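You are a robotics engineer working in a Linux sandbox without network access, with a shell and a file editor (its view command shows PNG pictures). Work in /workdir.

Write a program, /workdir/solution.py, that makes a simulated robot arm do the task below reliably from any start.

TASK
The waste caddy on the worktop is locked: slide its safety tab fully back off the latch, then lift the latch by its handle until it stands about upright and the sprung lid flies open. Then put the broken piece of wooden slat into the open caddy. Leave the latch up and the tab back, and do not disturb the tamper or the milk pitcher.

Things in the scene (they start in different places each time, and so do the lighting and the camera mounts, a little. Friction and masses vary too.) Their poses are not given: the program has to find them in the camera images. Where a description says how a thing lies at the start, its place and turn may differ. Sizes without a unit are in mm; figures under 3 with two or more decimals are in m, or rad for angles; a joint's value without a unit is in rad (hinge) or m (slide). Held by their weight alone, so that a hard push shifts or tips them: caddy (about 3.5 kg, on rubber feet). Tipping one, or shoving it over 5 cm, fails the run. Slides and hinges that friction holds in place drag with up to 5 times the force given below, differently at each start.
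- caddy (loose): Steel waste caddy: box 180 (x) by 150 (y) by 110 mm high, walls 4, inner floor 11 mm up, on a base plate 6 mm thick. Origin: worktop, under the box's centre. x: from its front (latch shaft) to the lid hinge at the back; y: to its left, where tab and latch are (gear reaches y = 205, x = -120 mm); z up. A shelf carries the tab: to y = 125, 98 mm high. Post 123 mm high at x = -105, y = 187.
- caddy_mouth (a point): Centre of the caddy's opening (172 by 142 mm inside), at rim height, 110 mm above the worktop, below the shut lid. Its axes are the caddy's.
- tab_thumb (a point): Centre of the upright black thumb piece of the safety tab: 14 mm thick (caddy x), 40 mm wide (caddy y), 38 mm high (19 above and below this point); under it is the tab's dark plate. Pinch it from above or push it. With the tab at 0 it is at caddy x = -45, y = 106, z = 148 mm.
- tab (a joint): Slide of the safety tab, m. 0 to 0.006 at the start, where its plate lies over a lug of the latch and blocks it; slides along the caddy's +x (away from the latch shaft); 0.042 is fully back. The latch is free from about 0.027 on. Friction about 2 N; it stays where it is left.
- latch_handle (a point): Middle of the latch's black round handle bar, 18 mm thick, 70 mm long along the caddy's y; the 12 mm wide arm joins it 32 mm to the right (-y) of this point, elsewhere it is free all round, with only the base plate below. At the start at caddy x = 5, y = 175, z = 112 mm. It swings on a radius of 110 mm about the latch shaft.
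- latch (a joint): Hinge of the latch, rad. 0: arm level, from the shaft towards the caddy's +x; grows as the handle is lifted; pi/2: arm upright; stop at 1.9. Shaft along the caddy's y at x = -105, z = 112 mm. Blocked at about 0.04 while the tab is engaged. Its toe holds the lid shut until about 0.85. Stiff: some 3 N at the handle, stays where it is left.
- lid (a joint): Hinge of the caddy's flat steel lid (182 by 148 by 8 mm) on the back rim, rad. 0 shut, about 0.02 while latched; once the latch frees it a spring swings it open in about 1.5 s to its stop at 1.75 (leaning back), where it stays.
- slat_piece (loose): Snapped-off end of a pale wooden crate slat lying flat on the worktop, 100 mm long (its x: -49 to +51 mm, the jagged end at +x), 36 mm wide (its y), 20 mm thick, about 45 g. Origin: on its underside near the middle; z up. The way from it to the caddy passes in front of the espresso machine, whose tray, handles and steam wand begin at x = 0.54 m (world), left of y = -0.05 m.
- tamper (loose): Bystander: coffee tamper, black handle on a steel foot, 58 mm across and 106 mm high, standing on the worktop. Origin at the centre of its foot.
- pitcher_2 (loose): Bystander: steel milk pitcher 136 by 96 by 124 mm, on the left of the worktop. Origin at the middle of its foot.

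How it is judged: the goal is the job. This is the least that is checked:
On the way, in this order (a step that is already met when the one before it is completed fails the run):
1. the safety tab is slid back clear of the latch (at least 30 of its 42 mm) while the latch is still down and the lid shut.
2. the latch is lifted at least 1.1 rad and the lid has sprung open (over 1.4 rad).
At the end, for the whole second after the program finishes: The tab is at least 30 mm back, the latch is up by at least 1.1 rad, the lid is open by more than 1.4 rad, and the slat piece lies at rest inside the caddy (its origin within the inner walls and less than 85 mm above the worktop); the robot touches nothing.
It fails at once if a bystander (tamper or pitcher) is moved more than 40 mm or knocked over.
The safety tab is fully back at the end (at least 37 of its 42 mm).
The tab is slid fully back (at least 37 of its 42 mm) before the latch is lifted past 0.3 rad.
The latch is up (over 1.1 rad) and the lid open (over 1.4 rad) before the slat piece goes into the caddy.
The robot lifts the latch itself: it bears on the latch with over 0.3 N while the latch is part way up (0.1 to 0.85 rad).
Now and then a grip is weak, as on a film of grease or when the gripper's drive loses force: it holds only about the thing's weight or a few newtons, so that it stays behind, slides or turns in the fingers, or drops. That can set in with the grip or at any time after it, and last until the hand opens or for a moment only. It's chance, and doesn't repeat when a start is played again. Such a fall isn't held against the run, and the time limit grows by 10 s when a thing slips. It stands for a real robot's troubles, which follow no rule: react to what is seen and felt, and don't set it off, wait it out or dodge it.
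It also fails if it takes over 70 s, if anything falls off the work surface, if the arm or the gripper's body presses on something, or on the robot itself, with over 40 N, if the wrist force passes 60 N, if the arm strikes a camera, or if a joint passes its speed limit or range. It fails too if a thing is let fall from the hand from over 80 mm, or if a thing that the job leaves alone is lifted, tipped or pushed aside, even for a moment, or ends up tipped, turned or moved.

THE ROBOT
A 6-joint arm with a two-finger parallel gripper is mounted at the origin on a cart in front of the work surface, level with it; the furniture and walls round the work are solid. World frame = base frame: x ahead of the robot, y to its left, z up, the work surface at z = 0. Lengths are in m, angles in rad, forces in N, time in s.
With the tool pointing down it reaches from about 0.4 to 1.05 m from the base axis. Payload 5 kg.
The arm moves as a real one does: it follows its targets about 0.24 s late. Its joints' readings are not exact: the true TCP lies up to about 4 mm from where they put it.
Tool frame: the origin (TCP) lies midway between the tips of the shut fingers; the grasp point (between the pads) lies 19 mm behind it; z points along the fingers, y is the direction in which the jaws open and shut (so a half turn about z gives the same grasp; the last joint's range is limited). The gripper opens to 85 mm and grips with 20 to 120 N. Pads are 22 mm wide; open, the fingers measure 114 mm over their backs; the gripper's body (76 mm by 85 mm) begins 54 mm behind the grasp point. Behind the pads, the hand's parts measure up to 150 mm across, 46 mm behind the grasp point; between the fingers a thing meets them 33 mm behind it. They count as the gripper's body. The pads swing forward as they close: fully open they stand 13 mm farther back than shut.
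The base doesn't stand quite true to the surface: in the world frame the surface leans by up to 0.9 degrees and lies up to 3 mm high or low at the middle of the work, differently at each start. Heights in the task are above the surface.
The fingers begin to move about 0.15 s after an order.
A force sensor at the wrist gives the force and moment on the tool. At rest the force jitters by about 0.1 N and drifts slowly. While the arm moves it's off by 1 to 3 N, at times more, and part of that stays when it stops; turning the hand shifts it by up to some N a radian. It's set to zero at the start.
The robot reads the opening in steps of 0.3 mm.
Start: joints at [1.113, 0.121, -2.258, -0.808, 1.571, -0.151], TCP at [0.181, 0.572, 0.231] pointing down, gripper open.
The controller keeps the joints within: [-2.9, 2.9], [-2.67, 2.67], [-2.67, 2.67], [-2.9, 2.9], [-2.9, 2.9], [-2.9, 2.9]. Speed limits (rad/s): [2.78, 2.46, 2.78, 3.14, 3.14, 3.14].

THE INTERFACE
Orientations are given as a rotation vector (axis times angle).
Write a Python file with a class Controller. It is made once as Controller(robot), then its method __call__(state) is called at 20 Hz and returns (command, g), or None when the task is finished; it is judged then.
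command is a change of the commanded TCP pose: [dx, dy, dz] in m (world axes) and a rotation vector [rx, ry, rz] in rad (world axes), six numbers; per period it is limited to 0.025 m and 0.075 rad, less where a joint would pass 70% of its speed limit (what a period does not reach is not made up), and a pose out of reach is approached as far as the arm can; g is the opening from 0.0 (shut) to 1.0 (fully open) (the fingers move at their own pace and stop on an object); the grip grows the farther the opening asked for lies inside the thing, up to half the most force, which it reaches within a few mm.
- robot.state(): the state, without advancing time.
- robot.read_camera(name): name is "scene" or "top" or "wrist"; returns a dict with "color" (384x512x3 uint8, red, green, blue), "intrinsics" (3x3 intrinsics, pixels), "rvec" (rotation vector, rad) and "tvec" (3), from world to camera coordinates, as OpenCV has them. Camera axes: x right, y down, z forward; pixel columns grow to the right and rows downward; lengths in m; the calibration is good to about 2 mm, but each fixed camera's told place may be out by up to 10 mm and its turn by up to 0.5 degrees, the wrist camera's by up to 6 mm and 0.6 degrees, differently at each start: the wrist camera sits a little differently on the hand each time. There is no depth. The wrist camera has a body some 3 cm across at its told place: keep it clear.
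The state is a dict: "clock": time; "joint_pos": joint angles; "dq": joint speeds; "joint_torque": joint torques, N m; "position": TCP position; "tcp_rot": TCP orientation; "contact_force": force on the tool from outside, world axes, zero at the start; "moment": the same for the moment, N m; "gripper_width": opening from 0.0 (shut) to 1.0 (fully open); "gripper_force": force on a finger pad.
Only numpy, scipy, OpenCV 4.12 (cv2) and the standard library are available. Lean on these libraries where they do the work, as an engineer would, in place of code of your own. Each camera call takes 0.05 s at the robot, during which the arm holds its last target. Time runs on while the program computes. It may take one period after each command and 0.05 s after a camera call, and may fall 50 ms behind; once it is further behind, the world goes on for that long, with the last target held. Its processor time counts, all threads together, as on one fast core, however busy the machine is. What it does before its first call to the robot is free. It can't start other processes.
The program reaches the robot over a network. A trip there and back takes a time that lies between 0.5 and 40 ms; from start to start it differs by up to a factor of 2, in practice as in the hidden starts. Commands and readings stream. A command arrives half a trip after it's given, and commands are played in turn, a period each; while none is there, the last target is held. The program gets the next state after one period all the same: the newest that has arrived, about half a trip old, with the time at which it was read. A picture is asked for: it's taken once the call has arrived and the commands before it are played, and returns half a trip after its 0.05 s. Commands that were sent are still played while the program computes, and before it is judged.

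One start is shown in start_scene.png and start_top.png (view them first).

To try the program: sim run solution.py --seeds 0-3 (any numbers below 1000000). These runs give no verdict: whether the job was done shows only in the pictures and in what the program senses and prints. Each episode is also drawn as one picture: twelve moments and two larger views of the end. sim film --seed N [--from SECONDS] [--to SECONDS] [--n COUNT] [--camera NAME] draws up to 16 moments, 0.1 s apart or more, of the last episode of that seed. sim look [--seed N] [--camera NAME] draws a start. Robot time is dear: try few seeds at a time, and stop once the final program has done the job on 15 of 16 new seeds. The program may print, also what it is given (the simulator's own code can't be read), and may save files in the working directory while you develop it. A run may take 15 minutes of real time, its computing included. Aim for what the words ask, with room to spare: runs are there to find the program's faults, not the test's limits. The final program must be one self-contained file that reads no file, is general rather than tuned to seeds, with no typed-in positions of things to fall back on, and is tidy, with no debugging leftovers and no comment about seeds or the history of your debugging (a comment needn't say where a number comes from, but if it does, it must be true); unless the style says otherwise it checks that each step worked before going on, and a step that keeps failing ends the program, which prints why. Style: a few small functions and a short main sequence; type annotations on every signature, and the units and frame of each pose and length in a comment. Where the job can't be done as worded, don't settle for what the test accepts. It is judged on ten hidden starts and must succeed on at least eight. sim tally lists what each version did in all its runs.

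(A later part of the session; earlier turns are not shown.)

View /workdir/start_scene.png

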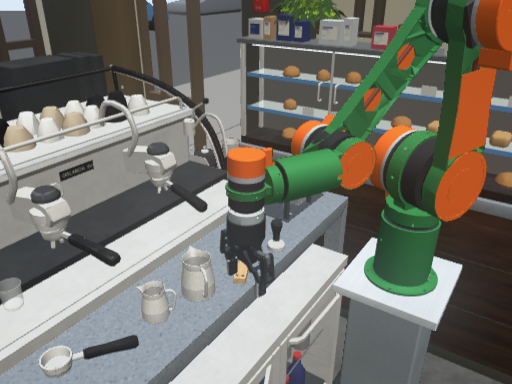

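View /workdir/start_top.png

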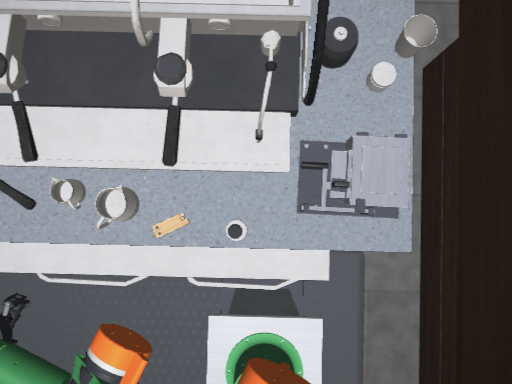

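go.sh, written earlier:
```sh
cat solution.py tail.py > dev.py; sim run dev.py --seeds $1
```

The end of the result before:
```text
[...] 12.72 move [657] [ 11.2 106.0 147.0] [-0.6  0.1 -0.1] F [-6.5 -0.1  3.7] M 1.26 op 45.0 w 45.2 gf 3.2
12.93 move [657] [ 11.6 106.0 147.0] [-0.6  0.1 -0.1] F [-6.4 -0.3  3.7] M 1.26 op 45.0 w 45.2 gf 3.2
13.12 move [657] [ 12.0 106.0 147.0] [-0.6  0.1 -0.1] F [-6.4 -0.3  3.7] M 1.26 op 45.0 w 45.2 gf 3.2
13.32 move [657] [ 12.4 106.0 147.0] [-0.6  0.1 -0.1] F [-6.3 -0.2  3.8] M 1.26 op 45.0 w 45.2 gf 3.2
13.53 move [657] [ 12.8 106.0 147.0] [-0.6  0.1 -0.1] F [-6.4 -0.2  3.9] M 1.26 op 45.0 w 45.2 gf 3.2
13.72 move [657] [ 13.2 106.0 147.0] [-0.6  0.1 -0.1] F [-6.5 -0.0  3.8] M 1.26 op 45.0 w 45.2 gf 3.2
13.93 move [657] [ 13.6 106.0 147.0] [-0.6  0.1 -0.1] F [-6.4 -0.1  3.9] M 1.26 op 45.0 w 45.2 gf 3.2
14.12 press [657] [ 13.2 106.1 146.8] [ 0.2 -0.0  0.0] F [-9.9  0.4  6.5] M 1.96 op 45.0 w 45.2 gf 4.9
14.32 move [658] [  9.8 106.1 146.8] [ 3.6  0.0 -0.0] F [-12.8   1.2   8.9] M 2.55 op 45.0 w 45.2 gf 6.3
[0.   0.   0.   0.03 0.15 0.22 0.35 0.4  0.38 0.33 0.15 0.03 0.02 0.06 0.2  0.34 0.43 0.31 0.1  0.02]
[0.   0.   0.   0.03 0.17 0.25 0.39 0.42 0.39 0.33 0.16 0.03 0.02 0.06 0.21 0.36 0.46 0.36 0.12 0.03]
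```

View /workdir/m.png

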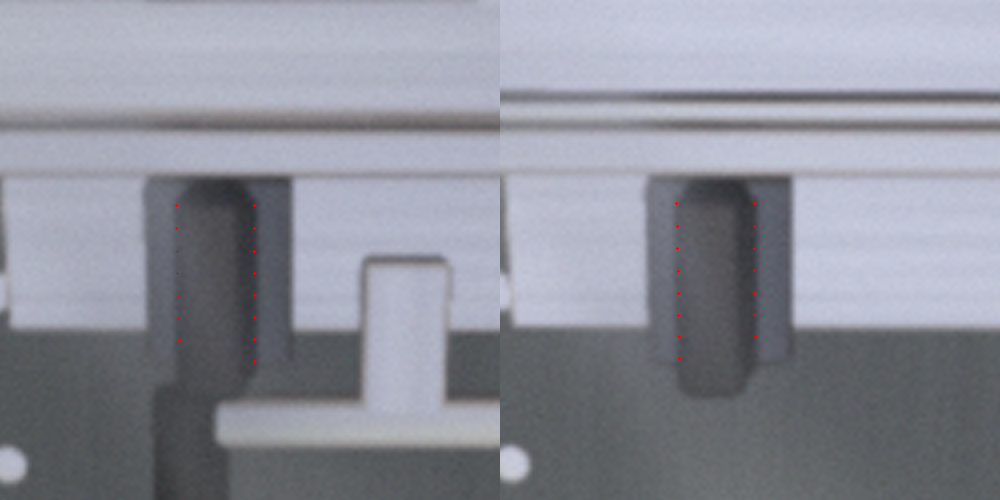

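```bash
cd /workdir && cat solution.py && cat o2.txt go.sh tail.py && ls
```

```text
"""Unlock the waste caddy, lift its latch and put the broken slat into it.

Lengths are in m, angles in rad, forces in N and times in s, unless a comment says mm.
A Pose maps its own frame into the world (robot base) frame; a hand pose is that of the TCP.
"""
from __future__ import annotations

from dataclasses import dataclass
from itertools import product
from typing import Any, Callable, Generator, Sequence

import cv2
import numpy as np
from numpy.typing import ArrayLike
from scipy.interpolate import interp1d
from scipy.ndimage import map_coordinates, uniform_filter1d
from scipy.optimize import approx_fprime, least_squares
from scipy.spatial.transform import RigidTransform as Pose
from scipy.spatial.transform import Rotation, Slerp

Array = np.ndarray
Command = tuple[Array, float]
Steps = Generator[Command, None, Any]  # yields one command per control period
Leg = tuple[Pose, float]  # a hand pose to go to in a straight line, and the speed (m/s)

MM = 1e-3
PERIOD = 0.05
X, Y, Z = np.eye(3)
ATTEMPTS = 4

# Arm: shoulder height, link lengths, sideways offset, wrist link, wrist to TCP.
SHOULDER, UPPER_ARM, FOREARM, OFFSET, WRIST_LINK, TOOL = 0.3491, 0.4156, 0.4133, 0.0903, 0.2575, 0.2315
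MIN_SPAN = 0.208  # shoulder to wrist link, with the elbow just short of its limit
JOINT_SPEEDS = 0.55 * np.array([2.78, 2.46, 2.78, 3.14, 3.14, 3.14])  # rad/s
FULL_OPENING = 0.085
GRASP_DEPTH = 0.019  # grasp point behind the TCP

# World frame.
WORK_AREA = ((0.33, 0.66), (-0.45, 0.55))  # x and y ranges searched for things
LEFT_AREA = ((0.36, 0.52), (0.15, 0.55))  # its left part, in front of the machine
WORKTOP_FRONT = 0.335  # x
TRAVEL_HEIGHT = 0.29
FAST, SLOW, WARY, CREEP = 0.4, 0.12, 0.014, 0.004  # m/s: in the open, near things, if contact may come, into contact

# Caddy frame.
SHAFT = np.array([-0.105, 0.175, 0.112])  # latch shaft, level with the middle of the handle
LATCH_RADIUS, HANDLE_RADIUS = 0.110, 0.009
LATCH_UP = 1.35  # least angle taken for about upright
HANDLE_GRIP = 15.0  # N on each pad
THUMB_EDGE = np.array([-0.052, 0.106, 0.167])  # top front edge of the thumb piece, tab at 0
TAB_TRAVEL, TAB_BACK = 0.042, 0.0395  # the stop, and the least reading taken for fully back
CADDY_FLOOR = 0.011
CADDY_INSIDE = np.array([0.086, 0.071, 0.075])  # x, y and z limits for the slat's centre

SLAT_SIZE = np.array([0.096, 0.036, 0.020])  # the jagged end averaged out
GRASP_OPENING, RELEASE_OPENING = 0.050, 0.044
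MIN_GAP, AMPLE_GAP = 0.004, 0.016  # planned between the robot and anything it must not touch


class StepFailed(Exception):
    """A step of the job could not be done."""


# ---------------------------------------------------------------- geometry

def upright(position: ArrayLike, yaw: ArrayLike = 0.0) -> Pose:
    """Frame(s) at position with z up and x turned by yaw."""
    return Pose.from_components(position, Rotation.from_rotvec(np.multiply.outer(yaw, Z)))


def hand(position: ArrayLike, yaw: ArrayLike, lean: ArrayLike = 0.0) -> Pose:
    """Hand pointing down, its camera towards yaw, its wrist leant towards the frame's +x."""
    turn = Rotation.from_rotvec(np.multiply.outer(lean, Y)) * upright(np.zeros(3), yaw).rotation
    return Pose.from_components(position, turn * Rotation.from_rotvec(np.pi * X))


def shifted(pose: Pose, shift: ArrayLike) -> Pose:
    """The pose moved by shift (world axes)."""
    return Pose.from_translation(shift) * pose


def at_height(pose: Pose, height: float) -> Pose:
    """The pose moved straight up or down to a world height."""
    return shifted(pose, (height - pose.translation[2]) * Z)


def backed_off(pose: Pose, distance: float) -> Pose:
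    """The hand pose drawn back along the fingers."""
    return pose * Pose.from_translation(-distance * Z)


def unit(vectors: Array) -> Array:
    return vectors / np.linalg.norm(vectors, axis=-1, keepdims=True)


def grid(*values: ArrayLike) -> Array:
    """Every combination of the values, one to a row."""
    return np.array(list(product(*values)))


def wrist_link(poses: Pose) -> tuple[Array, Array, Array]:
    """Inner and outer end of the wrist link and the elbow's axis (world) for hand poses."""
    pointing = poses.rotation.apply(Z)
    outer = poses.translation - TOOL * pointing
    base = np.arctan2(outer[..., 1], outer[..., 0]) - np.arcsin(OFFSET / np.hypot(outer[..., 0], outer[..., 1]))
    axis = np.stack([-np.sin(base), np.cos(base), 0 * base], axis=-1)
    return outer - WRIST_LINK * unit(np.cross(pointing, axis)), outer, axis


def span(poses: Pose) -> Array:
    """Distance that upper arm and forearm must bridge for hand poses."""
    inner, _, axis = wrist_link(poses)
    return np.linalg.norm(inner - OFFSET * axis - SHOULDER * Z, axis=-1)


def joint_angles(poses: Pose) -> Array:
    """Inverse kinematics (N x 6) for hand poses, elbow up."""
    inner, outer, axis = wrist_link(poses)
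    ahead, link, reach = np.cross(axis, Z), unit(outer - inner), span(poses)
    camera, pointing = poses.rotation.apply(X), poses.rotation.apply(Z)
    elbow = -np.arccos((reach**2 - UPPER_ARM**2 - FOREARM**2) / (2 * UPPER_ARM * FOREARM))
    shoulder = (np.arctan2(np.vecdot(inner, ahead), inner[:, 2] - SHOULDER)
                + np.arctan2(FOREARM * np.sin(elbow), UPPER_ARM + FOREARM * np.cos(elbow)))
    return np.column_stack([
        np.arctan2(ahead[:, 1], ahead[:, 0]), shoulder, elbow,
        np.arctan2(np.vecdot(link, ahead), link[:, 2]) - shoulder + elbow,
        np.arccos(-np.vecdot(pointing, axis)),
        np.arctan2(np.vecdot(np.cross(link, camera), pointing), np.vecdot(link, camera))])


def within_reach(poses: Pose) -> Pose:
    """Hand poses, leant away from the base as far as the folded elbow needs."""
    for _ in range(12):
        lean = np.maximum(MIN_SPAN - span(poses), 0)[..., None] / 0.3 * wrist_link(poses)[2]
        poses = Pose.from_components(poses.translation, Rotation.from_rotvec(lean) * poses.rotation)
    return poses


def line(start: Pose, goal: Pose) -> Pose:
    """Reachable hand poses along a straight line, turning the way that the last joint allows."""
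    goal, shares = within_reach(goal), np.linspace(0, 1, 31)
    spin = np.diff(joint_angles(Pose.concatenate([start, goal]))[:, 5]) * Z
    tilt = Slerp([0, 1], Rotation.concatenate([start.rotation, goal.rotation * Rotation.from_rotvec(-spin)]))
    return within_reach(Pose.from_components(np.linspace(start.translation, goal.translation, len(shares)),
                                             tilt(shares) * Rotation.from_rotvec(np.outer(shares, spin))))


def trajectory(start: Pose, legs: Sequence[Leg]) -> Pose:
    """One hand pose per period along the legs, smoothed and within the joints' speeds."""
    knots, durations = [start.as_matrix()[None]], [0.0]
    for goal, speed in legs:
        poses = line(Pose.from_matrix(knots[-1][-1]), goal)
        knots.append(poses[1:].as_matrix())
        durations.extend(1e-6 + np.max([
            np.linalg.norm(np.diff(poses.translation, axis=0), axis=1) / speed,
            (poses.rotation[1:] * poses.rotation[:-1].inv()).magnitude() / 1.4,
            np.max(np.abs(np.diff(joint_angles(poses), axis=0)) / JOINT_SPEEDS, axis=1)], axis=0))
    times = np.cumsum(durations)
    ticks = np.clip(np.arange(-3, times[-1] / PERIOD + 5) * PERIOD, 0, times[-1])
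    smooth = uniform_filter1d(interp1d(times, np.concatenate(knots), axis=0)(ticks), 9, axis=0, mode="nearest")
    return within_reach(Pose.from_components(smooth[:, :3, 3], Rotation.from_matrix(smooth[:, :3, :3])))


def least_lean(caddy: Pose, points: Array) -> float:
    """Smallest lean about the caddy's y with which the TCP reaches all points (caddy frame)."""
    for lean in np.arange(0.0, 0.7, 0.02):
        if span(caddy * hand(points, -np.pi / 2, lean)).min() > MIN_SPAN + 0.008:
            return lean
    raise StepFailed("the caddy is too close to the robot's base")


# ---------------------------------------------------------------- edge models (mm, each thing's own frame)

def edge(start: ArrayLike, end: ArrayLike, contrast: int, radius: float = 0.0,
         half_size: ArrayLike = (0, 0, 0), count: int = 8) -> Array:
    """Samples of a straight edge, as rows: point, direction, half size, radius, contrast.

    contrast is +1 if the picture is brighter right of the edge, -1 if darker, 0 if either.
    With a radius or half size, the edge is the right outline of a round or square bar.
    """
    shape = np.r_[np.subtract(end, start), half_size, radius] * MM
    return np.array([[*point, *shape, contrast] for point in np.linspace(start, end, count) * MM])


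def bar(start: ArrayLike, end: ArrayLike, contrast: int, radius: float = 0.0,
        half_size: ArrayLike = (0, 0, 0)) -> Array:
    """Both outlines of a bar that is darker (+1) or brighter (-1) than its background."""
    return np.vstack([edge(start, end, contrast, radius, half_size), edge(end, start, contrast, radius, half_size)])


def ring(centre: ArrayLike, radius: float, contrast: int, count: int = 24) -> Array:
    """A level circle that is darker (+1) or brighter (-1) inside."""
    turns = Rotation.from_rotvec(np.outer(np.linspace(0, 2 * np.pi, count, endpoint=False), Z))
    return np.vstack([edge(point, point + along, contrast, count=1)
                      for point, along in zip(centre + turns.apply(radius * X), turns.apply(Y))])


def tab_edges(slide: float) -> Array:
    """The thumb piece with the tab at slide (m)."""
    x = -45 + slide / MM
    return bar((x, 90, 148), (x, 122, 148), 1, half_size=(7, 0, 19))


def handle_edges(angle: float) -> Array:
    """Sides and free end of the black handle with the latch at an angle."""
    axis = np.array([-105 + 110 * np.cos(angle), 0, 112 + 110 * np.sin(angle)])
    return np.vstack([bar(axis + 153 * Y, axis + 177 * Y, 1, 8.7), bar(axis + 180 * Y, axis + 203 * Y, 1, 8.7),
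                      edge(axis + (3, 204.2, 0), axis + (-3, 204.2, 0), 1, half_size=(0, 0, 9))])


CADDY_FRAME_EDGES = np.vstack([
    edge((85, 110, 6), (85, 200, 6), 1), edge((80, 202.5, 6), (20, 202.5, 6), 1),  # base plate
    edge((-10, 202.5, 6), (-90, 202.5, 6), 1), edge((-119.7, 170, 6), (-119.7, 60, 6), 1),
    ring((70.2, 185.8, 8), 5.9, -1, 8), ring((70.2, 130.6, 8), 5.9, -1, 8),  # its bolts
    edge((49.8, 98, 98), (49.8, 123, 98), -1), edge((47, 125, 98), (17, 125, 98), -1),  # shelf
    edge((-74.8, 123, 98), (-74.8, 98, 98), -1)])
SHUT_CADDY_EDGES = np.vstack([
    CADDY_FRAME_EDGES, handle_edges(0.0),
    edge((-91.4, 10, 119), (-91.4, -70, 119), -1), edge((-88, -74, 119), (86, -74, 117), -1),  # lid
    edge((89.3, -68, 117), (89.3, 68, 117), -1, count=24), edge((86, 74, 117), (-10, 74, 118), -1),
    edge((-74.5, 39, 126), (-74.5, 60, 126), 1), edge((-78, 62.7, 126), (-94, 62.7, 126), 1),  # toe
    edge((-94, 38, 126), (-78, 38, 126), 1)])
FLOOR_EDGES = np.vstack([edge((86, 5, 11), (86, 60, 11), 0, count=16), edge((-86, 60, 11), (-86, 5, 11), 0, count=16)])
TAMPER_EDGES = np.vstack([ring((0, 0, 12), 29, -1), ring((0, 0, 92), 19, 1)])
PITCHER_EDGES = np.vstack([ring((0, 0, 12), 48, 0), ring((0, 0, 124), 39, 0)])


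# ---------------------------------------------------------------- seeing

class View:
    """A picture and the world pose of the camera that took it."""

    def __init__(self, picture: dict[str, Array], mount: Pose = Pose.identity()) -> None:
        """mount is the true camera's pose in the frame of the told one."""
        self.color = picture["color"]
        self.intrinsics = np.asarray(picture["intrinsics"])
        self.told = Pose.from_components(picture["tvec"], Rotation.from_rotvec(picture["rvec"])).inv()
        self.camera = self.told * mount
        self.shade = np.sqrt(cv2.cvtColor(self.color, cv2.COLOR_RGB2GRAY).astype(np.float32))

    def project(self, points: Array) -> Array:
        """Pixels of world points (... x 3)."""
        matrix = self.intrinsics @ self.camera.inv().as_matrix()[:3]
        pixels = points @ matrix[:, :3].T + matrix[:, 3]
        return pixels[..., :2] / pixels[..., 2:]

    def rays(self, pixels: Array) -> Array:
        """World directions through pixels (N x 2)."""
        return unit(self.camera.rotation.apply(np.insert(pixels, 2, 1, axis=1) @ np.linalg.inv(self.intrinsics).T))

    def on_plane(self, pixels: Array, height: float) -> Array:
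        """World points where the rays through pixels (N x 2) meet a level plane."""
        eye, rays = self.camera.translation, self.rays(pixels)
        return eye + rays * (height - eye[2]) / rays[:, 2:]

    def outline(self, edges: Array, pose: Pose) -> tuple[Array, Array]:
        """World points of a thing's edges, and their rightward normals in the picture."""
        points, along, half_size, radius = edges[:, :3], edges[:, 3:6], edges[:, 6:9], edges[:, 9]
        right = unit(np.cross(along, pose.inv().apply(self.camera.translation) - points))
        points = points + right * (radius + np.vecdot(np.abs(right), half_size))[:, None]
        step = self.project(pose.apply(points + MM * unit(along))) - self.project(pose.apply(points))
        return pose.apply(points), unit(step) @ np.array([[0, 1], [-1, 0]])

    def gradient(self, blur: float) -> Array:
        """Change of shade per pixel along u and v (H x W x 2)."""
        return np.dstack(np.gradient(cv2.GaussianBlur(self.shade, (0, 0), blur))[::-1])


def match(view: View, gradient: Array, edges: Array, pose: Pose, shifts: Array = np.zeros((1, 3))) -> Array:
    """How well (up to 1) a thing's edges fit the picture at pose, for each world shift (N x 3)."""
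    points, normals = view.outline(edges, pose)
    pixels = view.project(points + shifts[:, None]).astype(np.float32)
    seen = cv2.remap(gradient, pixels, None, cv2.INTER_LINEAR)
    across = seen[..., 0] * normals[:, 0] + seen[..., 1] * normals[:, 1]
    along = seen[..., 0] * normals[:, 1] - seen[..., 1] * normals[:, 0]
    strength = np.where(edges[:, 10] == 0, np.abs(across), across * edges[:, 10]) - np.abs(along)
    return np.tanh(np.maximum(strength, 0) / 0.6).mean(axis=1)


def search(view: View, edges: Array, centre: ArrayLike, extent: ArrayLike, step: float,
           yaws: Sequence[float] = (0.0,)) -> tuple[Pose, float]:
    """Best-fitting upright pose within +-extent (x, y) of a world centre, and its match."""
    shifts = grid(*(np.arange(-half, half + step / 2, step) for half in extent), [0.0])
    gradient = view.gradient(1.2)
    scores = np.array([match(view, gradient, edges, upright(centre, yaw), shifts) for yaw in yaws])
    turn, shift = np.unravel_index(scores.argmax(), scores.shape)
    return upright(centre + shifts[shift], yaws[turn]), scores.max()


def search_near(view: View, edges: Array, pose: Pose, extent: float, step: float) -> tuple[Pose, float]:
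    """Like search, within +-extent and a few degrees of a pose."""
    yaws = pose.rotation.as_rotvec()[2] + np.radians(np.arange(-3, 4))
    return search(view, edges, pose.translation, (extent, extent), step, yaws)


def find_on_worktop(top: View, name: str, edges: Array, area: ArrayLike = WORK_AREA,
< truncated lines 297-621 >
...      hand((0.0, 0.12, 0.24), -np.pi / 2, 0.35)):  # caddy frame
        views.append((yield from arm.look(Pose.identity(), (caddy * pose, FAST))))
    spread = np.array([0.02, 0.02, 0.005, 0.008, 0.008, 0.05, *[0.004] * 3, *[0.006] * 3])
    fitted, mount = fit_caddy(views, SHUT_CADDY_EDGES, caddy, Pose.identity(), spread)
    error = (fitted.translation - caddy.translation) * (1, 1, 0)  # of the top camera
    scene = Scene(fitted, shifted(tamper, error), shifted(pitcher, error), mount)
    return scene, top.on_plane(patch, 0.016).mean(axis=0) + error


def inspect(arm: Arm, scene: Scene) -> Steps:
    """Look at the caddy and update its pose. Returns the tab's slide, the latch's angle, and if the lid is open."""
    view = yield from arm.look(scene.mount, (backed_off(arm.target, 0.06), FAST),
                               (scene.caddy * hand((-0.02, 0.14, 0.30), -np.pi / 2), FAST))
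    spread = np.array([0.02, 0.02, 0.0005, 0.001, 0.001, 0.05, *[1e-6] * 6])
    scene.caddy, _ = fit_caddy([view], CADDY_FRAME_EDGES, scene.caddy, scene.mount, spread)
    tab = read_joint(view, scene.caddy, tab_edges, MM * np.arange(0, 45, 0.5))
    latch = read_joint(view, scene.caddy, handle_edges, np.arange(0, 1.9, 0.015))
    floor = match(view, view.gradient(1.2), FLOOR_EDGES, scene.caddy, np.outer(np.arange(-2, 3), MM * X)).max()
    lid_open = floor > 0.25  # the floor shows only once the lid has swung well back
    print(f"tab at {tab / MM:.1f} mm, latch at {latch:.2f} rad, lid {'open' if lid_open else 'not open'}")
    return tab, latch, lid_open


def push_tab(arm: Arm, caddy: Pose, start: float) -> Steps:
    """Straddle the thumb piece and push it from slide start to its stop with the inside of the near pad."""
    lean = least_lean(caddy, THUMB_EDGE + np.array([(0.005, 0, -0.025), (0.005, 0, 0.05)]))
    arm.opening = 0.045
    pad = Pose.from_translation((0, arm.opening / 2, -0.020))  # the pushing spot, tool frame

    def touching(slide: float) -> Pose:
        return caddy * hand(THUMB_EDGE + slide * X, -np.pi / 2, lean) * pad.inv()

    ready = touching(start - 0.008)
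    yield from arm.move((backed_off(ready, 0.055), FAST), (ready, SLOW))
    yield from arm.settle()
    if not (yield from arm.press(touching(TAB_TRAVEL - 0.0025), 0.04, 16)):
        yield from arm.press(touching(TAB_TRAVEL + 0.005), CREEP / 2, 2.5)
    yield from arm.move((shifted(arm.target, caddy.rotation.apply(-0.008 * X)), SLOW))


def lift_latch(arm: Arm, caddy: Pose, start: float) -> Steps:
    """Pinch the handle lightly, so that it can roll on the pads, and swing it from angle start to upright."""
    ticks = np.arange(-3, (np.pi / 2 - start) / 0.024 + 6)
    angles = uniform_filter1d(np.clip(start + 0.024 * ticks, start, np.pi / 2), 9, mode="nearest")
    outwards = np.outer(np.cos(angles), X) + np.outer(np.sin(angles), Z)  # caddy frame
    handle = SHAFT + LATCH_RADIUS * outwards
    depths = 0.026 - HANDLE_RADIUS * (angles - start)  # of the bar behind the TCP, as it rolls towards the tips
    lean = least_lean(caddy, handle - (0.006, 0, GRASP_DEPTH))
    arc = caddy * hand(handle, -np.pi / 2, lean) * Pose.from_translation(np.outer(depths, Z))
    jaws = arc[0].rotation.apply(Y)

    arm.opening = 0.045
    yield from arm.move((backed_off(arc[0], 0.08), FAST), (arc[0], SLOW))
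    arm.opening = 0.023
    yield from arm.settle()
    give = np.zeros(3)  # world shift by which the hand has yielded to the handle
    for _ in range(50):
        if arm.state["gripper_force"] > 0.8 * HANDLE_GRIP:
            break
        arm.squeeze(HANDLE_GRIP)
        give += 0.02 * MM * (arm.force @ jaws) * jaws
        yield from arm.step(shifted(arc[0], give))
    for pose, onward in zip(arc, caddy.rotation.apply(np.cross(outwards, Y))):
        if arm.state["gripper_force"] < 0.5 or np.linalg.norm(arm.force) > 26:
            print("the handle slipped or the latch jammed")
            break
        arm.squeeze(HANDLE_GRIP)
        give += 0.012 * MM * (arm.force - (arm.force @ onward) * onward)
        yield from arm.step(shifted(pose, give))
    yield from arm.wait(0.1)
    arm.opening = 0.045
    yield from arm.wait(0.25)


def unlock(arm: Arm, scene: Scene, tab: float = 0.0) -> Steps:
    """Slide the tab from where it stands (m) fully back."""
    for _ in range(ATTEMPTS):
        yield from push_tab(arm, scene.caddy, tab)
        tab, _, _ = yield from inspect(arm, scene)
        if tab > TAB_BACK:
            return
    raise StepFailed("the tab does not go fully back")


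def open_lid(arm: Arm, scene: Scene) -> Steps:
    """Bring the latch upright, and see that the lid has sprung open."""
    latch = 0.0
    for _ in range(ATTEMPTS):
        if latch < LATCH_UP:
            yield from lift_latch(arm, scene.caddy, latch)
        tab, latch, lid_open = yield from inspect(arm, scene)
        if tab < TAB_BACK:
            yield from unlock(arm, scene, tab)
        if latch > LATCH_UP and lid_open:
            return
    raise StepFailed("the lid does not open" if latch > LATCH_UP else "the latch does not come upright")


def locate_slat(arm: Arm, scene: Scene, guess: Array) -> Steps:
    """The slat's pose from two wrist views; it is sought near guess (world), then all along the worktop."""
    camera_side = unit(arm.target.rotation.apply(X) * (1, 1, 0))
    yaw = np.arctan2(camera_side[1], camera_side[0])

    def look_at(place: Array, aside: float) -> Steps:
        x, y, _ = place - 0.03 * camera_side + aside * Y
        farthest = scene.caddy.translation[0] if place[1] < -0.1 else 0.48  # short of the open lid or the machine
        pose = hand((np.clip(x, 0.44, farthest), y, TRAVEL_HEIGHT), yaw)
        view = yield from arm.look(scene.mount, *arm.over_to(pose))
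        return view, slat_pixels(view)

    for place in (guess, scene.caddy.translation, scene.caddy.apply(0.25 * Y), scene.pitcher.translation - 0.15 * Y):
        view, patch = yield from look_at(place, -0.05)
        if patch is None:
            continue
        seen = view.on_plane(patch, SLAT_SIZE[2]).mean(axis=0)
        if abs(seen[1] - place[1]) > 0.035:
            view, patch = yield from look_at(seen, -0.05)
        other_view, other_patch = yield from look_at(seen, 0.05)
        if patch is not None and other_patch is not None:
            return slat_pose([view, other_view], [patch, other_patch])
    raise StepFailed("the slat is nowhere to be seen")


def drag_slat(arm: Arm, scene: Scene, slat: Pose) -> Steps:
    """Press the shut fingertips on the slat and draw it to where there is room to grip it."""
    pulls = [0.06 * Y, -0.06 * Y]  # world
    if slat.translation[0] > WORKTOP_FRONT + 0.12:
        pulls.append(-0.06 * X)
    pull = max(pulls, key=lambda pull: plan_grasp(shifted(slat, 0.7 * pull), scene)[1])
    pose, gap = plan_drag(slat, pull, scene)
    if gap < MIN_GAP:
        raise StepFailed("the slat lies where the hand cannot get at it")
    arm.opening = 0.0
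    yield from arm.move(*arm.over_to(shifted(pose, 0.08 * Z)), (shifted(pose, 0.004 * Z), SLOW))
    yield from arm.settle()
    if (yield from arm.move((shifted(pose, -0.008 * Z), CREEP), until=lambda: arm.force[2] > 1.5)):
        for share in np.diff(np.sin(np.linspace(0, np.pi / 2, 56)) ** 2):
            lift = 0.01 * MM * (arm.force[2] - 12)
            yield from arm.step(shifted(arm.target, share * pull + lift * Z))
    yield from arm.move(arm.lift_off(), (shifted(arm.target, 0.03 * Z), SLOW))
    arm.opening = GRASP_OPENING


def seen_in_hand(arm: Arm) -> Array:
    """Centre (pixels) of the wood in the wrist camera's picture."""
    wood = cv2.moments(wood_mask(arm.robot.read_camera("wrist")["color"]))
    return np.array([wood["m10"], wood["m01"]]) / max(wood["m00"], 1.0)


def pick_up(arm: Arm, grasp: Pose) -> Steps:
    """Come down on the grasp pose and close the jaws. True if they hold something."""
    arm.opening = GRASP_OPENING
    yield from arm.move(*arm.over_to(shifted(grasp, 0.10 * Z)), (shifted(grasp, 0.020 * Z), SLOW))
    yield from arm.settle()
    if (yield from arm.press(grasp, WARY, 3)):
        print("the fingers met something on the way down")
        return False
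    yield from arm.wait(0.1)
    arm.opening = 0.0
    yield from arm.wait(0.45)
    return not arm.empty()


def put_down(arm: Arm, place: Pose) -> Steps:
    """Carry the slat to the placing pose and feel for the floor. False if it slipped from the fingers."""
    gripped = seen_in_hand(arm)
    legs = [arm.lift_off(), *arm.over_to(shifted(place, 0.15 * Z)), (shifted(place, 0.055 * Z), SLOW)]
    if (yield from arm.move(*legs, until=arm.empty)):
        return False
    if np.linalg.norm(seen_in_hand(arm) - gripped) < 3:  # if it has moved in the fingers, it may hang low
        yield from arm.move((shifted(place, 0.020 * Z), SLOW), until=arm.empty)
    yield from arm.settle()
    if not (yield from arm.press(shifted(place, 0.003 * Z), WARY, 2.5, until=arm.empty)):
        yield from arm.press(shifted(place, -0.005 * Z), CREEP, 2)
    return not arm.empty()


def carry_slat(arm: Arm, scene: Scene, slat: Pose, grasp: Pose) -> Steps:
    """One try at moving the slat into the caddy; it ends with the hand open."""
    place, gap = plan_placing(within_reach(grasp).inv() * slat, scene)
    if gap < MIN_GAP:
        raise StepFailed("the hand does not fit into the caddy with the slat")
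    if (yield from pick_up(arm, grasp)) and not (yield from put_down(arm, place)):
        print("the slat slipped from the fingers")
    arm.opening = max(arm.opening, RELEASE_OPENING)
    yield from arm.wait(0.25)


def stow_slat(arm: Arm, scene: Scene, guess: Array) -> Steps:
    """Get the slat into the caddy, looking for it anew after each try. guess is its rough world position."""
    slat = yield from locate_slat(arm, scene, guess)
    error = (slat.translation - guess) * (1, 1, 0)  # what is left of the top camera's error near the slat
    scene.tamper, scene.pitcher = shifted(scene.tamper, error), shifted(scene.pitcher, error)
    for _ in range(ATTEMPTS + 1):
        grasp, gap = plan_grasp(slat, scene)
        if gap < MIN_GAP:
            yield from drag_slat(arm, scene, slat)
        else:
            yield from carry_slat(arm, scene, slat, grasp)
        slat = yield from locate_slat(arm, scene, arm.pose.translation)
        if np.all(np.abs(scene.caddy.inv().apply(slat.translation)) < CADDY_INSIDE):
            return
    raise StepFailed("the slat keeps slipping or cannot be gripped")


def job(arm: Arm) -> Steps:
    scene, slat = yield from survey(arm)
    yield from unlock(arm, scene)
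    yield from open_lid(arm, scene)
    yield from stow_slat(arm, scene, slat)
    print("done: the slat lies in the open caddy")


class Controller:
    def __init__(self, robot: Any) -> None:
        self.arm = Arm(robot)
        self.steps = job(self.arm)

    def __call__(self, state: dict[str, Any]) -> Command | None:
        self.arm.state = state
        try:
            return next(self.steps, None)
        except StepFailed as failure:
            print(f"stopped: {failure}")
            return None
seed 2000: ran (50.62 s, 2.34 s of it while the program computed)
  peaks (forces smoothed over 0.04 s; joint_speed as a share of its limit): {'wrist_N': 15.65, 'joint_speed': 0.55}
  printed:
    0.0 survey
      fit [ 516.3439 -286.8533    4.5675] [-0.0131  0.0054  0.0453] [ 0.6247 -2.7158  2.5743] [-0.0045 -0.001  -0.0031] [0.75, 0.68, 0.66]
    8.2 unlock/push_tab
    14.7 unlock/inspect
      fit [ 516.2113 -286.9141    4.5356] [-0.0131  0.0055  0.0451] [0.76]
    tab at 42.0 mm, latch at 0.01 rad, lid not open
    16.1 open_lid/lift_latch
    23.4 open_lid/inspect
      fit [ 515.9287 -286.8061    4.5989] [-0.0128  0.0057  0.0452] [0.81]
    tab at 42.0 mm, latch at 1.56 rad, lid open
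    24.6 stow_slat/locate_slat
      slat [483.372  271.1008  11.4831] -0.16
      choose [0.4834 0.2711 0.0059] [2.9834 0.15   3.1416] gap 16.4
      choose [ 0.5268 -0.2865  0.0227] [-2.0265  0.1343 -2.989 ] gap 13.4
    28.0 stow_slat/carry_slat
      inhand [265.5516 251.7183]
      inhand [265.5438 252.3858]
    46.1 stow_slat/locate_slat
      slat [ 526.1069 -288.0763   26.2226] 1.10
    done: the slat lies in the open caddy
    49.2 
    log 8c9b58
seed 2000 drawn, picture: /workdir/pics/film_58_2000.png
1 run
cat solution.py tail.py > dev.py; sim run dev.py --seeds $1

# ---- dev logging
import pickle as _pk, traceback as _tb, hashlib as _h
np.set_printoptions(precision=4,suppress=True,linewidth=160)
_Base=Controller
_L={'log':[],'pics':[],'fits':[],'choose':[]}
_fit=fit_caddy
def fit_caddy(views,edges,caddy,mount,spread):
    r=_fit(views,edges,caddy,mount,spread)
    _L['fits'].append((len(_L['pics']),r[0].as_matrix(),r[1].as_matrix()))
    print('  fit',r[0].translation*1e3,r[0].rotation.as_rotvec(),*((r[1].translation*1e3,r[1].rotation.as_rotvec()) if len(views)>1 else ()),[round(float(match(v,v.gradient(1.),edges,r[0])[0]),2) for v in views])
    return r
_ch=choose
def choose(poses,costs,sp,scene,*a):
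    r=_ch(poses,costs,sp,scene,*a);_L['choose'].append([getattr(scene,k).as_matrix() for k in ('caddy','tamper','pitcher','mount')]+[r[0].as_matrix(),r[1]])
    print('  choose',r[0].translation,r[0].rotation.as_euler('ZYX'),'gap %.1f'%(r[1]*1e3));return r
_sp=slat_pose
def slat_pose(*a):
    r=_sp(*a);print('  slat',r.translation*1e3,'%.2f'%r.rotation.as_rotvec()[2]);return r
_sh=seen_in_hand
def seen_in_hand(a):
    r=_sh(a);print('  inhand',r);return r
class _Rob:
    def __init__(s,r):s.r=r
    def state(s):return s.r.state()
    def read_camera(s,n):
        c=s.r.read_camera(n);_L['pics'].append((n,len(_L['log']),c));return c
class Controller(_Base):
    def __init__(s,robot):
        super().__init__(_Rob(robot));s.last=None
    def __call__(s,st):
        try:r=super().__call__(st)
        except Exception:print(_tb.format_exc());r=None
        g=s.steps;names=[]
        while g is not None and getattr(g,'gi_frame',None):names.append((g.gi_code.co_name,g.gi_frame.f_lineno));g=g.gi_yieldfrom
        nm='/'.join(n for n,_ in names[1:] if n not in('move','step','wait','settle','look','press','travel','look_at','pick_up','put_down'))
        if nm!=s.last:print('%.1f'%st['clock'],nm);s.last=nm
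        _L['log'].append((st,s.arm.target.as_matrix(),s.arm.opening,s.arm.bias.copy(),names))
        if r is None or st['clock']>getattr(s,'due',68.5):
            s.due=getattr(s,'due',68.5)+10
            k=_h.md5(np.asarray(_L['pics'][0][2]['tvec']).tobytes()).hexdigest()[:6];print('log',k);_pk.dump(_L,open(f'd/r_{k}.pkl','wb'))
        return r
ba.py
col.py
d
dev.py
f1.txt
f1002.png
f2.txt
fit0.py
fit1.py
fit2.py
fk.py
go.sh
inj.sh
inject.py
m.png
m2.png
m3.png
mc.py
mc1.txt
mc2.txt
mc3.txt
mc4.txt
o1.txt
o2.txt
off1.py
off2.py
off3.py
off4.py
off5.py
off6.py
off7.py
pics
probe0.py
probe1.py
probe2.py
probe3.py
show.py
solution.py
start_scene.png
start_top.png
tail.py
tops
```

```bash
cd /workdir && sed -n 295,625p solution.py
```

```bash
cd /workdir && cat off7.py; cat f1.txt | head -40; ls -t d | head -30
```

```text

def find_on_worktop(top: View, name: str, edges: Array, area: ArrayLike = WORK_AREA,
                    yaws: Sequence[float] = (0.0,)) -> Pose:
    """Pose of a thing anywhere in an area (world x and y ranges), from the top camera."""
    centre, extent = np.append(np.mean(area, axis=1), 0.0), np.ptp(area, axis=1) / 2
    pose, _ = search(top, edges[::1 + len(edges) // 100], centre, extent, 6 * MM, yaws)
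    pose, score = search(top, edges, pose.translation, (8 * MM, 8 * MM), MM, [pose.rotation.as_rotvec()[2]])
    if score < 0.2:
        raise StepFailed(f"the top camera does not show the {name}")
    return pose


def snap_edges(view: View, edges: Array, pose: Pose, window: float) -> tuple[Array, Array]:
    """Strongest clear edge pixels within window pixels of the model's, and normals (zero if none)."""
    points, normals = view.outline(edges, pose)
    offsets = np.arange(-window, window + 0.1, 0.2)
    probes = view.project(points)[:, None] + offsets[:, None] * normals[:, None]
    shade = map_coordinates(cv2.GaussianBlur(view.shade, (0, 0), 0.7), probes.T[::-1], cval=np.nan).T
    slope = np.nan_to_num(np.gradient(shade, offsets, axis=1) * edges[:, 10:])
    best = slope.argmax(axis=1)
    clear = (slope.max(axis=1) > 0.3) & (np.abs(offsets[best]) < window - 0.1)
    return probes[np.arange(len(edges)), best], normals * clear[:, None]


def fit_caddy(views: list[View], edges: Array, caddy: Pose, mount: Pose, spread: Array) -> tuple[Pose, Pose]:
    """Refine the caddy's pose and the wrist camera's mount on the edges in wrist views.

    spread holds the expected errors: the caddy's place and turn, then the mount's.
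    """
    def apply(x: Array) -> tuple[Pose, Pose]:
        change = [Pose.from_components(part[:3], Rotation.from_rotvec(part[3:])) for part in (x * spread).reshape(2, 6)]
        for view in views:
            view.camera = view.told * mount * change[1]
        return caddy * change[0], mount * change[1]

    def residuals(x: Array) -> Array:
        pose, _ = apply(x)
        misses = [np.vecdot(view.project(view.outline(edges, pose)[0]) - pixels, normals)
                  for view, (pixels, normals) in zip(views, snapped)]
        return np.concatenate([*(np.arcsinh(miss / softness) for miss in misses), 2 * x])

    x = np.zeros(12)
    poses = [search_near(view, edges, caddy, min(spread[0] * 1.5, 0.03), 2.5 * MM)[0] for view in views]
    for window, softness in ((7, 1.5), (4, 0.7), (2.5, 0.4)):  # pixels
        snapped = [snap_edges(view, edges, pose, window) for view, pose in zip(views, poses)]
        x = least_squares(residuals, x, method="lm", max_nfev=80, ftol=1e-3).x
        poses = [apply(x)[0]] * len(views)
    if min(match(view, view.gradient(1.0), edges, poses[0])[0] for view in views) < 0.35:
        raise StepFailed("the caddy's edges do not fit the wrist camera's pictures")
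    return apply(x)


def read_joint(view: View, caddy: Pose, edges_at: Callable[[float], Array], values: Array) -> float:
    """The joint value, out of values, whose edges fit the picture best."""
    gradient = view.gradient(1.2)
    return values[np.argmax([match(view, gradient, edges_at(value), caddy)[0] for value in values])]


def wood_mask(color: Array) -> Array:
    """Mask of the wood-coloured pixels in an RGB picture."""
    wood = cv2.inRange(cv2.cvtColor(color, cv2.COLOR_RGB2HSV), (9, 55, 60), (27, 200, 255))
    wood[cv2.subtract(color[..., 0], color[..., 2]) < 36] = 0  # steel under warm light
    return cv2.morphologyEx(wood, cv2.MORPH_OPEN, np.ones((3, 3), np.uint8))


def slat_pixels(view: View) -> Array | None:
    """Pixels (N x 2) of the pale, slat-sized, wood-coloured patch over the work area, if any."""
    wood = wood_mask(view.color)
    low, high = np.transpose(WORK_AREA)
    found = []
    for contour in cv2.findContours(wood, cv2.RETR_EXTERNAL, cv2.CHAIN_APPROX_NONE)[0]:
        outline = view.on_plane(contour[:, 0], 0.0)[:, :2].astype(np.float32)
        centre = outline.mean(axis=0)
        if 0.001 < cv2.contourArea(outline) < 0.012 and np.all((low < centre) & (centre < high)):
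            patch = cv2.fillPoly(np.zeros_like(wood), [contour], 1)
            found.append((cv2.mean(view.color, patch)[0], cv2.findNonZero(patch)[:, 0].astype(float)))
    brightness, pixels = max(found, key=lambda item: item[0], default=(0, None))
    return pixels if brightness > 115 else None


def slat_pose(views: list[View], patches: list[Array]) -> Pose:
    """Pose of the slat's centre, x along its length, from its pixels in two wrist views."""
    outline = views[-1].on_plane(patches[-1], SLAT_SIZE[2])
    corners = cv2.boxPoints(cv2.minAreaRect(outline[:, :2].astype(np.float32)))
    length = max(np.diff(corners[:3], axis=0), key=np.linalg.norm)
    yaw = np.arctan2(length[1], length[0])
    box = grid(*np.outer(SLAT_SIZE, (-0.5, 0.5)))

    def misses(centre: Array) -> Array:
        corners = upright(centre, yaw).apply(box)
        hulls = [cv2.moments(cv2.convexHull(view.project(corners).astype(np.float32))) for view in views]
        return np.concatenate([np.array([hull["m10"], hull["m01"]]) / hull["m00"] - patch.mean(axis=0)
                               for hull, patch in zip(hulls, patches)])

    fit = least_squares(misses, outline.mean(axis=0), lambda centre: approx_fprime(centre, misses, 0.5 * MM))
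    return upright(fit.x, yaw)


# ---------------------------------------------------------------- keeping clear

@dataclass
class Scene:
    """World poses of the things, and the wrist camera's true pose in its told frame."""
    caddy: Pose
    tamper: Pose
    pitcher: Pose
    mount: Pose


# The open caddy as boxes (low and high corner; mm, caddy frame).
CADDY_BOXES = MM * np.array([
    [(-90, -75, 0), (-86, 75, 110)], [(86, -75, 0), (90, 75, 110)],  # walls
    [(-90, -75, 0), (90, -71, 110)], [(-90, 71, 0), (90, 75, 110)],
    [(86, -74, 110), (112, 74, 190)], [(100, -74, 190), (132, 74, 295)],  # lid
    [(-78, 75, 0), (52, 92, 120)], [(-75, 75, 0), (50, 125, 98)], [(-20, 86, 98), (14, 128, 167)],  # shelf, tab
    [(-120, 10, 100), (-98, 200, 145)], [(-115, 177, 0), (-95, 197, 123)],  # shaft with toe, post
    [(-115, 137, 112), (-92, 149, 222)], [(-118, 140, 210), (-90, 210, 232)]])  # latch arm, handle

# The espresso machine, which is part of the furniture (mm, world frame).
MACHINE_BOXES = MM * np.array([
    [(540, -55, 0), (900, 900, 122)], [(550, 200, 122), (900, 900, 260)],  # tray, handles
    [(600, -80, 122), (900, 900, 600)]])  # steam wand and all behind it


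def pad_setback(opening: float) -> float:
    """How far behind the TCP the fingertips stand at an opening."""
    return 0.013 * (opening / FULL_OPENING) ** 2.7


def hand_spheres(opening: float) -> Array:
    """Fingers, body and camera as spheres (rows of x, y, z, radius; tool frame)."""
    pad, back = opening / 2 / MM, pad_setback(opening) / MM
    finger = ((pad + 4, 7, 7), (pad + 6, 28, 9), (pad + 21, 52, 12), (pad / 2 + 39, 76, 12),
              (min(50 + pad / 3, 56), 96, 13))
    fingers = [(x, side * y, -back - z, radius) for (y, z, radius), x, side in product(finger, (-5, 5), (-1, 1))]
    body = [(0, 0, z, 44) for z in range(-105, -270, -30)]
    return MM * np.array([*fingers, *body, (78, 0, -144, 24)])


def clearance(poses: Pose, spheres: Array, scene: Scene) -> Array:
    """Least gap, per hand pose, between the scene and the spheres (tool frame) or the wrist link."""
    inner, outer, _ = wrist_link(poses)
    points = np.concatenate([[poses.apply(centre) for centre in spheres[:, :3]], np.linspace(outer, inner, 8)])
    radii = np.r_[spheres[:, 3], [0.042] * 6, 0.06, 0.075][:, None]

    local = scene.caddy.inv().apply(points.reshape(-1, 3)).reshape(points.shape)
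    gaps = [np.linalg.norm(places - np.clip(places, low, high), axis=-1)
            for places, boxes in ((local, CADDY_BOXES), (points, MACHINE_BOXES)) for low, high in boxes]
    gaps.append(np.where(radii > 0.02, points[..., 2], np.inf))  # only the fingers may come near the worktop
    cylinders = ((scene.tamper, 0.029, 0.025), (scene.tamper, 0.020, 0.106),  # foot, handle
                 (scene.pitcher, 0.048, 0.124), (shifted(scene.pitcher, 0.03 * X), 0.032, 0.124),  # body, spout
                 (Pose.identity(), 0.085, SHOULDER))  # the robot's base
    for thing, radius, height in cylinders:
        beside = np.linalg.norm(points[..., :2] - thing.translation[:2], axis=-1) - radius
        gaps.append(np.hypot(np.maximum(beside, 0), np.maximum(points[..., 2] - height, 0)))
    return (np.min(gaps, axis=0) - radii).min(axis=0)


def choose(poses: Pose, costs: Array, spheres: Array, scene: Scene,
           sweep: Array = np.zeros((1, 3))) -> tuple[Pose, float]:
    """The hand pose with the best trade of cost and gap, and that gap.

    The gap holds for each world shift in sweep and all the way straight up from there.
    """
    def gaps_at(stage: Pose) -> Array:
        stage = within_reach(stage)
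        return np.where(np.abs(joint_angles(stage)[:, 5]) < 2.82, clearance(stage, spheres, scene), -1.0)

    shortlist = np.argsort(costs - np.minimum(gaps_at(poses), AMPLE_GAP))[:200]
    gaps = np.min([gaps_at(shifted(poses[shortlist], shift + rise * Z))
                   for shift in sweep for rise in (0.0, 0.015, 0.03, 0.05, 0.07, 0.09, 0.12, 0.16, 0.2, 0.27)], axis=0)
    best = np.argmax(np.minimum(gaps, AMPLE_GAP) - costs[shortlist])
    return poses[int(shortlist[best])], gaps[best]


def turn_cost(poses: Pose) -> Array:
    """Cost (as m of gap) of turning the last joint from where it stands with the camera to the right."""
    return 0.0015 * np.abs(joint_angles(poses)[:, 5] - 1.4)


def tilted(frames: Pose, pitch: Array, roll: Array) -> Pose:
    """Frames turned about their own y by pitch, then about their own x by roll."""
    return frames * Pose.from_rotation(Rotation.from_euler("YX", np.column_stack([pitch, roll])))


def lowered(poses: Pose, opening: float, height: float) -> Pose:
    """Hand poses moved up or down until the lowest fingertip corner is at a world height."""
    tips = product((-0.011, 0.011), (-opening / 2 - 0.007, opening / 2 + 0.007), [-pad_setback(opening)])
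    return shifted(poses, np.outer(height - np.min([poses.apply(tip)[:, 2] for tip in tips], axis=0), Z))


def plan_grasp(slat: Pose, scene: Scene) -> tuple[Pose, float]:
    """Hand pose with the jaws square across the slat, and its gap to the scene."""
    yaw, slide, pitch, roll = grid((0, np.pi), MM * np.arange(-24, 25, 12), np.arange(-3, 4) * 0.15, (-0.15, 0, 0.15)).T
    poses = tilted(slat * hand(np.outer(slide, X), yaw), pitch, roll)
    poses = lowered(poses, SLAT_SIZE[1], slat.translation[2] - SLAT_SIZE[2] / 2 + 4 * MM)
    costs = 0.2 * np.abs(slide) + 0.012 * np.abs(pitch) + 0.04 * np.abs(roll) + turn_cost(poses)
    return choose(poses, costs, hand_spheres(GRASP_OPENING), scene)


def plan_drag(slat: Pose, pull: Array, scene: Scene) -> tuple[Pose, float]:
    """Pose of the shut hand on top of the slat, free to draw it by pull (world), and its gap."""
    yaw, pitch, roll = grid(np.arange(24) * np.pi / 12, np.arange(-3, 4) * 0.15, np.arange(-3, 4) * 0.15).T
    poses = tilted(hand(slat.translation, yaw), pitch, roll)
    poses = lowered(shifted(poses, -0.006 * unit(pull)), 0.0, slat.translation[2] + SLAT_SIZE[2] / 2)
    costs = 0.01 * np.hypot(pitch, roll) + turn_cost(poses)
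    return choose(poses, costs, hand_spheres(0.0), scene, np.outer((0, 1), pull))


def plan_placing(held: Pose, scene: Scene) -> tuple[Pose, float]:
    """Hand pose that lays the slat (held: its pose in the tool frame) on the caddy's floor, and its gap."""
    x, y, yaw, pitch, roll = grid(MM * np.arange(-20, 21, 10), MM * np.arange(-20, 21, 10),
                                  np.arange(12) * np.pi / 6, np.arange(-2, 3) * 0.15, (-0.15, 0, 0.15)).T
    height = CADDY_FLOOR + SLAT_SIZE[2] / 2 + 0.048 * np.abs(pitch) + 0.018 * np.abs(roll)
    poses = tilted(scene.caddy * upright(np.column_stack([x, y, height]), yaw), pitch, roll) * held.inv()
    corners = held.apply(MM * grid((-44, 44), (-10, 10), [0]))
    spheres = np.vstack([hand_spheres(RELEASE_OPENING), np.insert(corners, 3, 0.011, axis=1)])
    costs = 0.015 * np.abs(pitch) + 0.015 * np.abs(roll) + 0.02 * np.hypot(x, y) + turn_cost(poses)
    return choose(poses, costs, spheres, scene)


# ---------------------------------------------------------------- moving

class Arm:
    """Keeps the commanded hand pose and opening, and turns motions into commands."""

    def __init__(self, robot: Any) -> None:
        self.robot = robot
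        self.state = robot.state()
        self.target = self.pose
        self.opening = FULL_OPENING
        self.bias = np.zeros(3)

    @property
    def pose(self) -> Pose:
        return Pose.from_components(self.state["position"], Rotation.from_rotvec(self.state["tcp_rot"]))

    @property
    def force(self) -> Array:
        """Force on the hand (world axes) since the last tare."""
        return self.state["contact_force"] - self.bias

    @property
    def width(self) -> float:
        return self.state["gripper_width"] * FULL_OPENING

    def empty(self) -> bool:
        """Whether the jaws have closed past the slat's thinnest side."""
        return self.width < SLAT_SIZE[2] - 3 * MM

    def step(self, target: Pose) -> Steps:
        turn = (target.rotation * self.target.rotation.inv()).as_rotvec()
        command = np.r_[target.translation - self.target.translation, turn]
        self.target = target
        yield command, self.opening / FULL_OPENING

    def wait(self, duration: float) -> Steps:
        for _ in range(round(duration / PERIOD)):
            yield from self.step(self.target)

    def settle(self) -> Steps:
        """Come to rest in free space, and tare the force sensor."""
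        yield from self.wait(0.35)
        for _ in range(20):
            if np.abs(self.state["dq"]).max() < 0.015:
                break
            yield from self.wait(PERIOD)
        self.bias = self.state["contact_force"].copy()

    def move(self, *legs: Leg, until: Callable[[], bool] = lambda: False) -> Steps:
        """Move along the legs without stopping in between. True if until stopped it."""
        for target in trajectory(self.target, legs):
            if until():
                return True
            yield from self.step(target)
        return False

    def lift_off(self) -> Leg:
        """A gentle leg out of contact: the joints lag unequally, so a brisk start makes the hand dip."""
        return shifted(self.target, 0.008 * Z), WARY

    def over_to(self, goal: Pose) -> list[Leg]:
        """Legs up to travelling height (slowly at first), across, and down to goal."""
        clear = at_height(self.target, min(self.target.translation[2] + 0.03, TRAVEL_HEIGHT))
        return [(clear, SLOW), (at_height(self.target, TRAVEL_HEIGHT), FAST),
                (at_height(goal, TRAVEL_HEIGHT), FAST), (goal, FAST)]

    def press(self, goal: Pose, speed: float, force: float, until: Callable[[], bool] = lambda: False) -> Steps:
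        """Move towards goal; stop and ease off if the force against the hand grows by force. True if stopped."""
        ahead = unit(goal.translation - self.target.translation)
        limit = force - self.force @ ahead
        touched = yield from self.move((goal, speed), until=lambda: -self.force @ ahead > limit or until())
        if touched:
            yield from self.step(shifted(self.target, 1.3 * (self.pose.translation - self.target.translation)))
        return touched

    def squeeze(self, force: float) -> None:
        """Adjust the opening, for one period, towards a force on the pads."""
        felt = self.state["gripper_force"]
        self.opening += MM * (0.007 * (felt - force) if felt > 1 else -0.3)
        self.opening = max(self.opening, self.width - 1.8 * MM, 0.0)

    def look(self, mount: Pose, *legs: Leg) -> Steps:
        """The wrist camera's View at the end of the legs."""
        yield from self.move(*legs)
        yield from self.settle()
        return View(self.robot.read_camera("wrist"), mount)


# ---------------------------------------------------------------- the job

def survey(arm: Arm) -> Steps:
    """Find the things from above, then measure caddy and camera mount from three sides.

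    Returns the Scene and the slat's rough world position.
    """
    top = View(arm.robot.read_camera("top"))
    caddy = find_on_worktop(top, "caddy", SHUT_CADDY_EDGES, yaws=np.radians(np.arange(-32, 33, 4)))
    tamper = find_on_worktop(top, "tamper", TAMPER_EDGES)
    pitcher = find_on_worktop(top, "pitcher", PITCHER_EDGES, LEFT_AREA)
    patch = slat_pixels(top)
    if patch is None:
        raise StepFailed("the top camera does not show the slat")

    views = []
    for pose in (hand((-0.04, 0.09, 0.29), 0.5), hand((-0.01, 0.12, 0.29), -np.pi / 2),
                 hand((0.0, 0.12, 0.24), -np.pi / 2, 0.35)):  # caddy frame
        views.append((yield from arm.look(Pose.identity(), (caddy * pose, FAST))))
    spread = np.array([0.02, 0.02, 0.005, 0.008, 0.008, 0.05, *[0.004] * 3, *[0.006] * 3])
    fitted, mount = fit_caddy(views, SHUT_CADDY_EDGES, caddy, Pose.identity(), spread)
    error = (fitted.translation - caddy.translation) * (1, 1, 0)  # of the top camera
```

```text
import pickle,glob,cv2,numpy as np
from solution import *
out=[]
for k in 'ee960a af9760 ad8eac eeea3a 5075ed 669afd 61ba90 045a43 4de632 3a95f1 361535 fd6f6e 423a84 c4bb28 c9965f 861bfd'.split():
    L=pickle.load(open(f'd/r_{k}.pkl','rb'));r=[]
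    for n,C,m in L['fits'][1:]:
        v=View(L['pics'][n-1][2],Pose.from_matrix(L['fits'][0][2]));C=Pose.from_matrix(C)
        r.append(round(float(match(v,v.gradient(1.2),FLOOR_EDGES,C,np.outer(np.arange(-2,3),MM*X)).max()),2))
        if k=='c4bb28':
            I=v.color[...,::-1].copy()
            for u in v.project(v.outline(FLOOR_EDGES,C)[0]):cv2.circle(I,tuple(np.round(u).astype(int)),1,(0,0,255),-1)
            out.append(I)
    print(k,r)
cv2.imwrite('m.png',np.hstack(out))
seed 2000: ran (63.45 s, 2.61 s of it while the program computed)
  peaks (forces smoothed over 0.04 s; joint_speed as a share of its limit): {'wrist_N': 15.73, 'joint_speed': 0.55}
  printed:
    tab at 32.5 mm, latch at 0.01 rad, lid not open
    tab at 32.5 mm, latch at 0.01 rad, lid not open
    tab at 42.0 mm, latch at 0.01 rad, lid not open
    tab at 42.0 mm, latch at 1.56 rad, lid open
    done: the slat lies in the open caddy
seed 2001: ran (46.82 s, 2.29 s of it while the program computed)
  peaks (forces smoothed over 0.04 s; joint_speed as a share of its limit): {'wrist_N': 15.27, 'joint_speed': 0.56}
  printed:
    tab at 42.0 mm, latch at 0.01 rad, lid not open
    tab at 42.0 mm, latch at 1.57 rad, lid open
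    done: the slat lies in the open caddy
seed 2002: ran (46.88 s, 2.24 s of it while the program computed)
  peaks (forces smoothed over 0.04 s; joint_speed as a share of its limit): {'wrist_N': 16.42, 'joint_speed': 0.54}
  printed:
    tab at 42.0 mm, latch at 0.01 rad, lid not open
    tab at 42.0 mm, latch at 1.59 rad, lid open
    done: the slat lies in the open caddy
seed 2003: ran (47.73 s, 2.4 s of it while the program computed)
  peaks (forces smoothed over 0.04 s; joint_speed as a share of its limit): {'wrist_N': 16.3, 'joint_speed': 0.55}
  printed:
    tab at 42.5 mm, latch at 0.01 rad, lid not open
    tab at 42.5 mm, latch at 1.56 rad, lid open
    done: the slat lies in the open caddy
seed 2004: ran (45.88 s, 2.29 s of it while the program computed)
  peaks (forces smoothed over 0.04 s; joint_speed as a share of its limit): {'wrist_N': 15.9, 'joint_speed': 0.56}
  printed:
    tab at 42.0 mm, latch at 0.01 rad, lid not open
    tab at 42.0 mm, latch at 1.57 rad, lid open
    done: the slat lies in the open caddy
seed 2005: ran (47.07 s, 2.23 s of it while the program computed)
  peaks (forces smoothed over 0.04 s; joint_speed as a share of its limit): {'wrist_N': 17.59, 'joint_speed': 0.56}
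  printed:
    tab at 42.0 mm, latch at 0.01 rad, lid not open
    tab at 42.0 mm, latch at 1.56 rad, lid open
    done: the slat lies in the open caddy
seed 2006: ran (46.69 s, 2.22 s of it while the program computed)
  peaks (forces smoothed over 0.04 s; joint_speed as a share of its limit): {'wrist_N': 18.49, 'joint_speed': 0.55}
r_8c9b58.pkl
r_b9c23f.pkl
r_07ef6f.pkl
r_8bd716.pkl
r_92e9fd.pkl
r_861bfd.pkl
r_c9965f.pkl
r_c4bb28.pkl
r_423a84.pkl
r_4de632.pkl
r_fd6f6e.pkl
r_361535.pkl
r_3a95f1.pkl
r_045a43.pkl
r_61ba90.pkl
r_ad8eac.pkl
r_5075ed.pkl
r_eeea3a.pkl
r_669afd.pkl
r_af9760.pkl
r_ee960a.pkl
r_c02dd4.pkl
r_656a08.pkl
p1.pkl
p0.pkl
```

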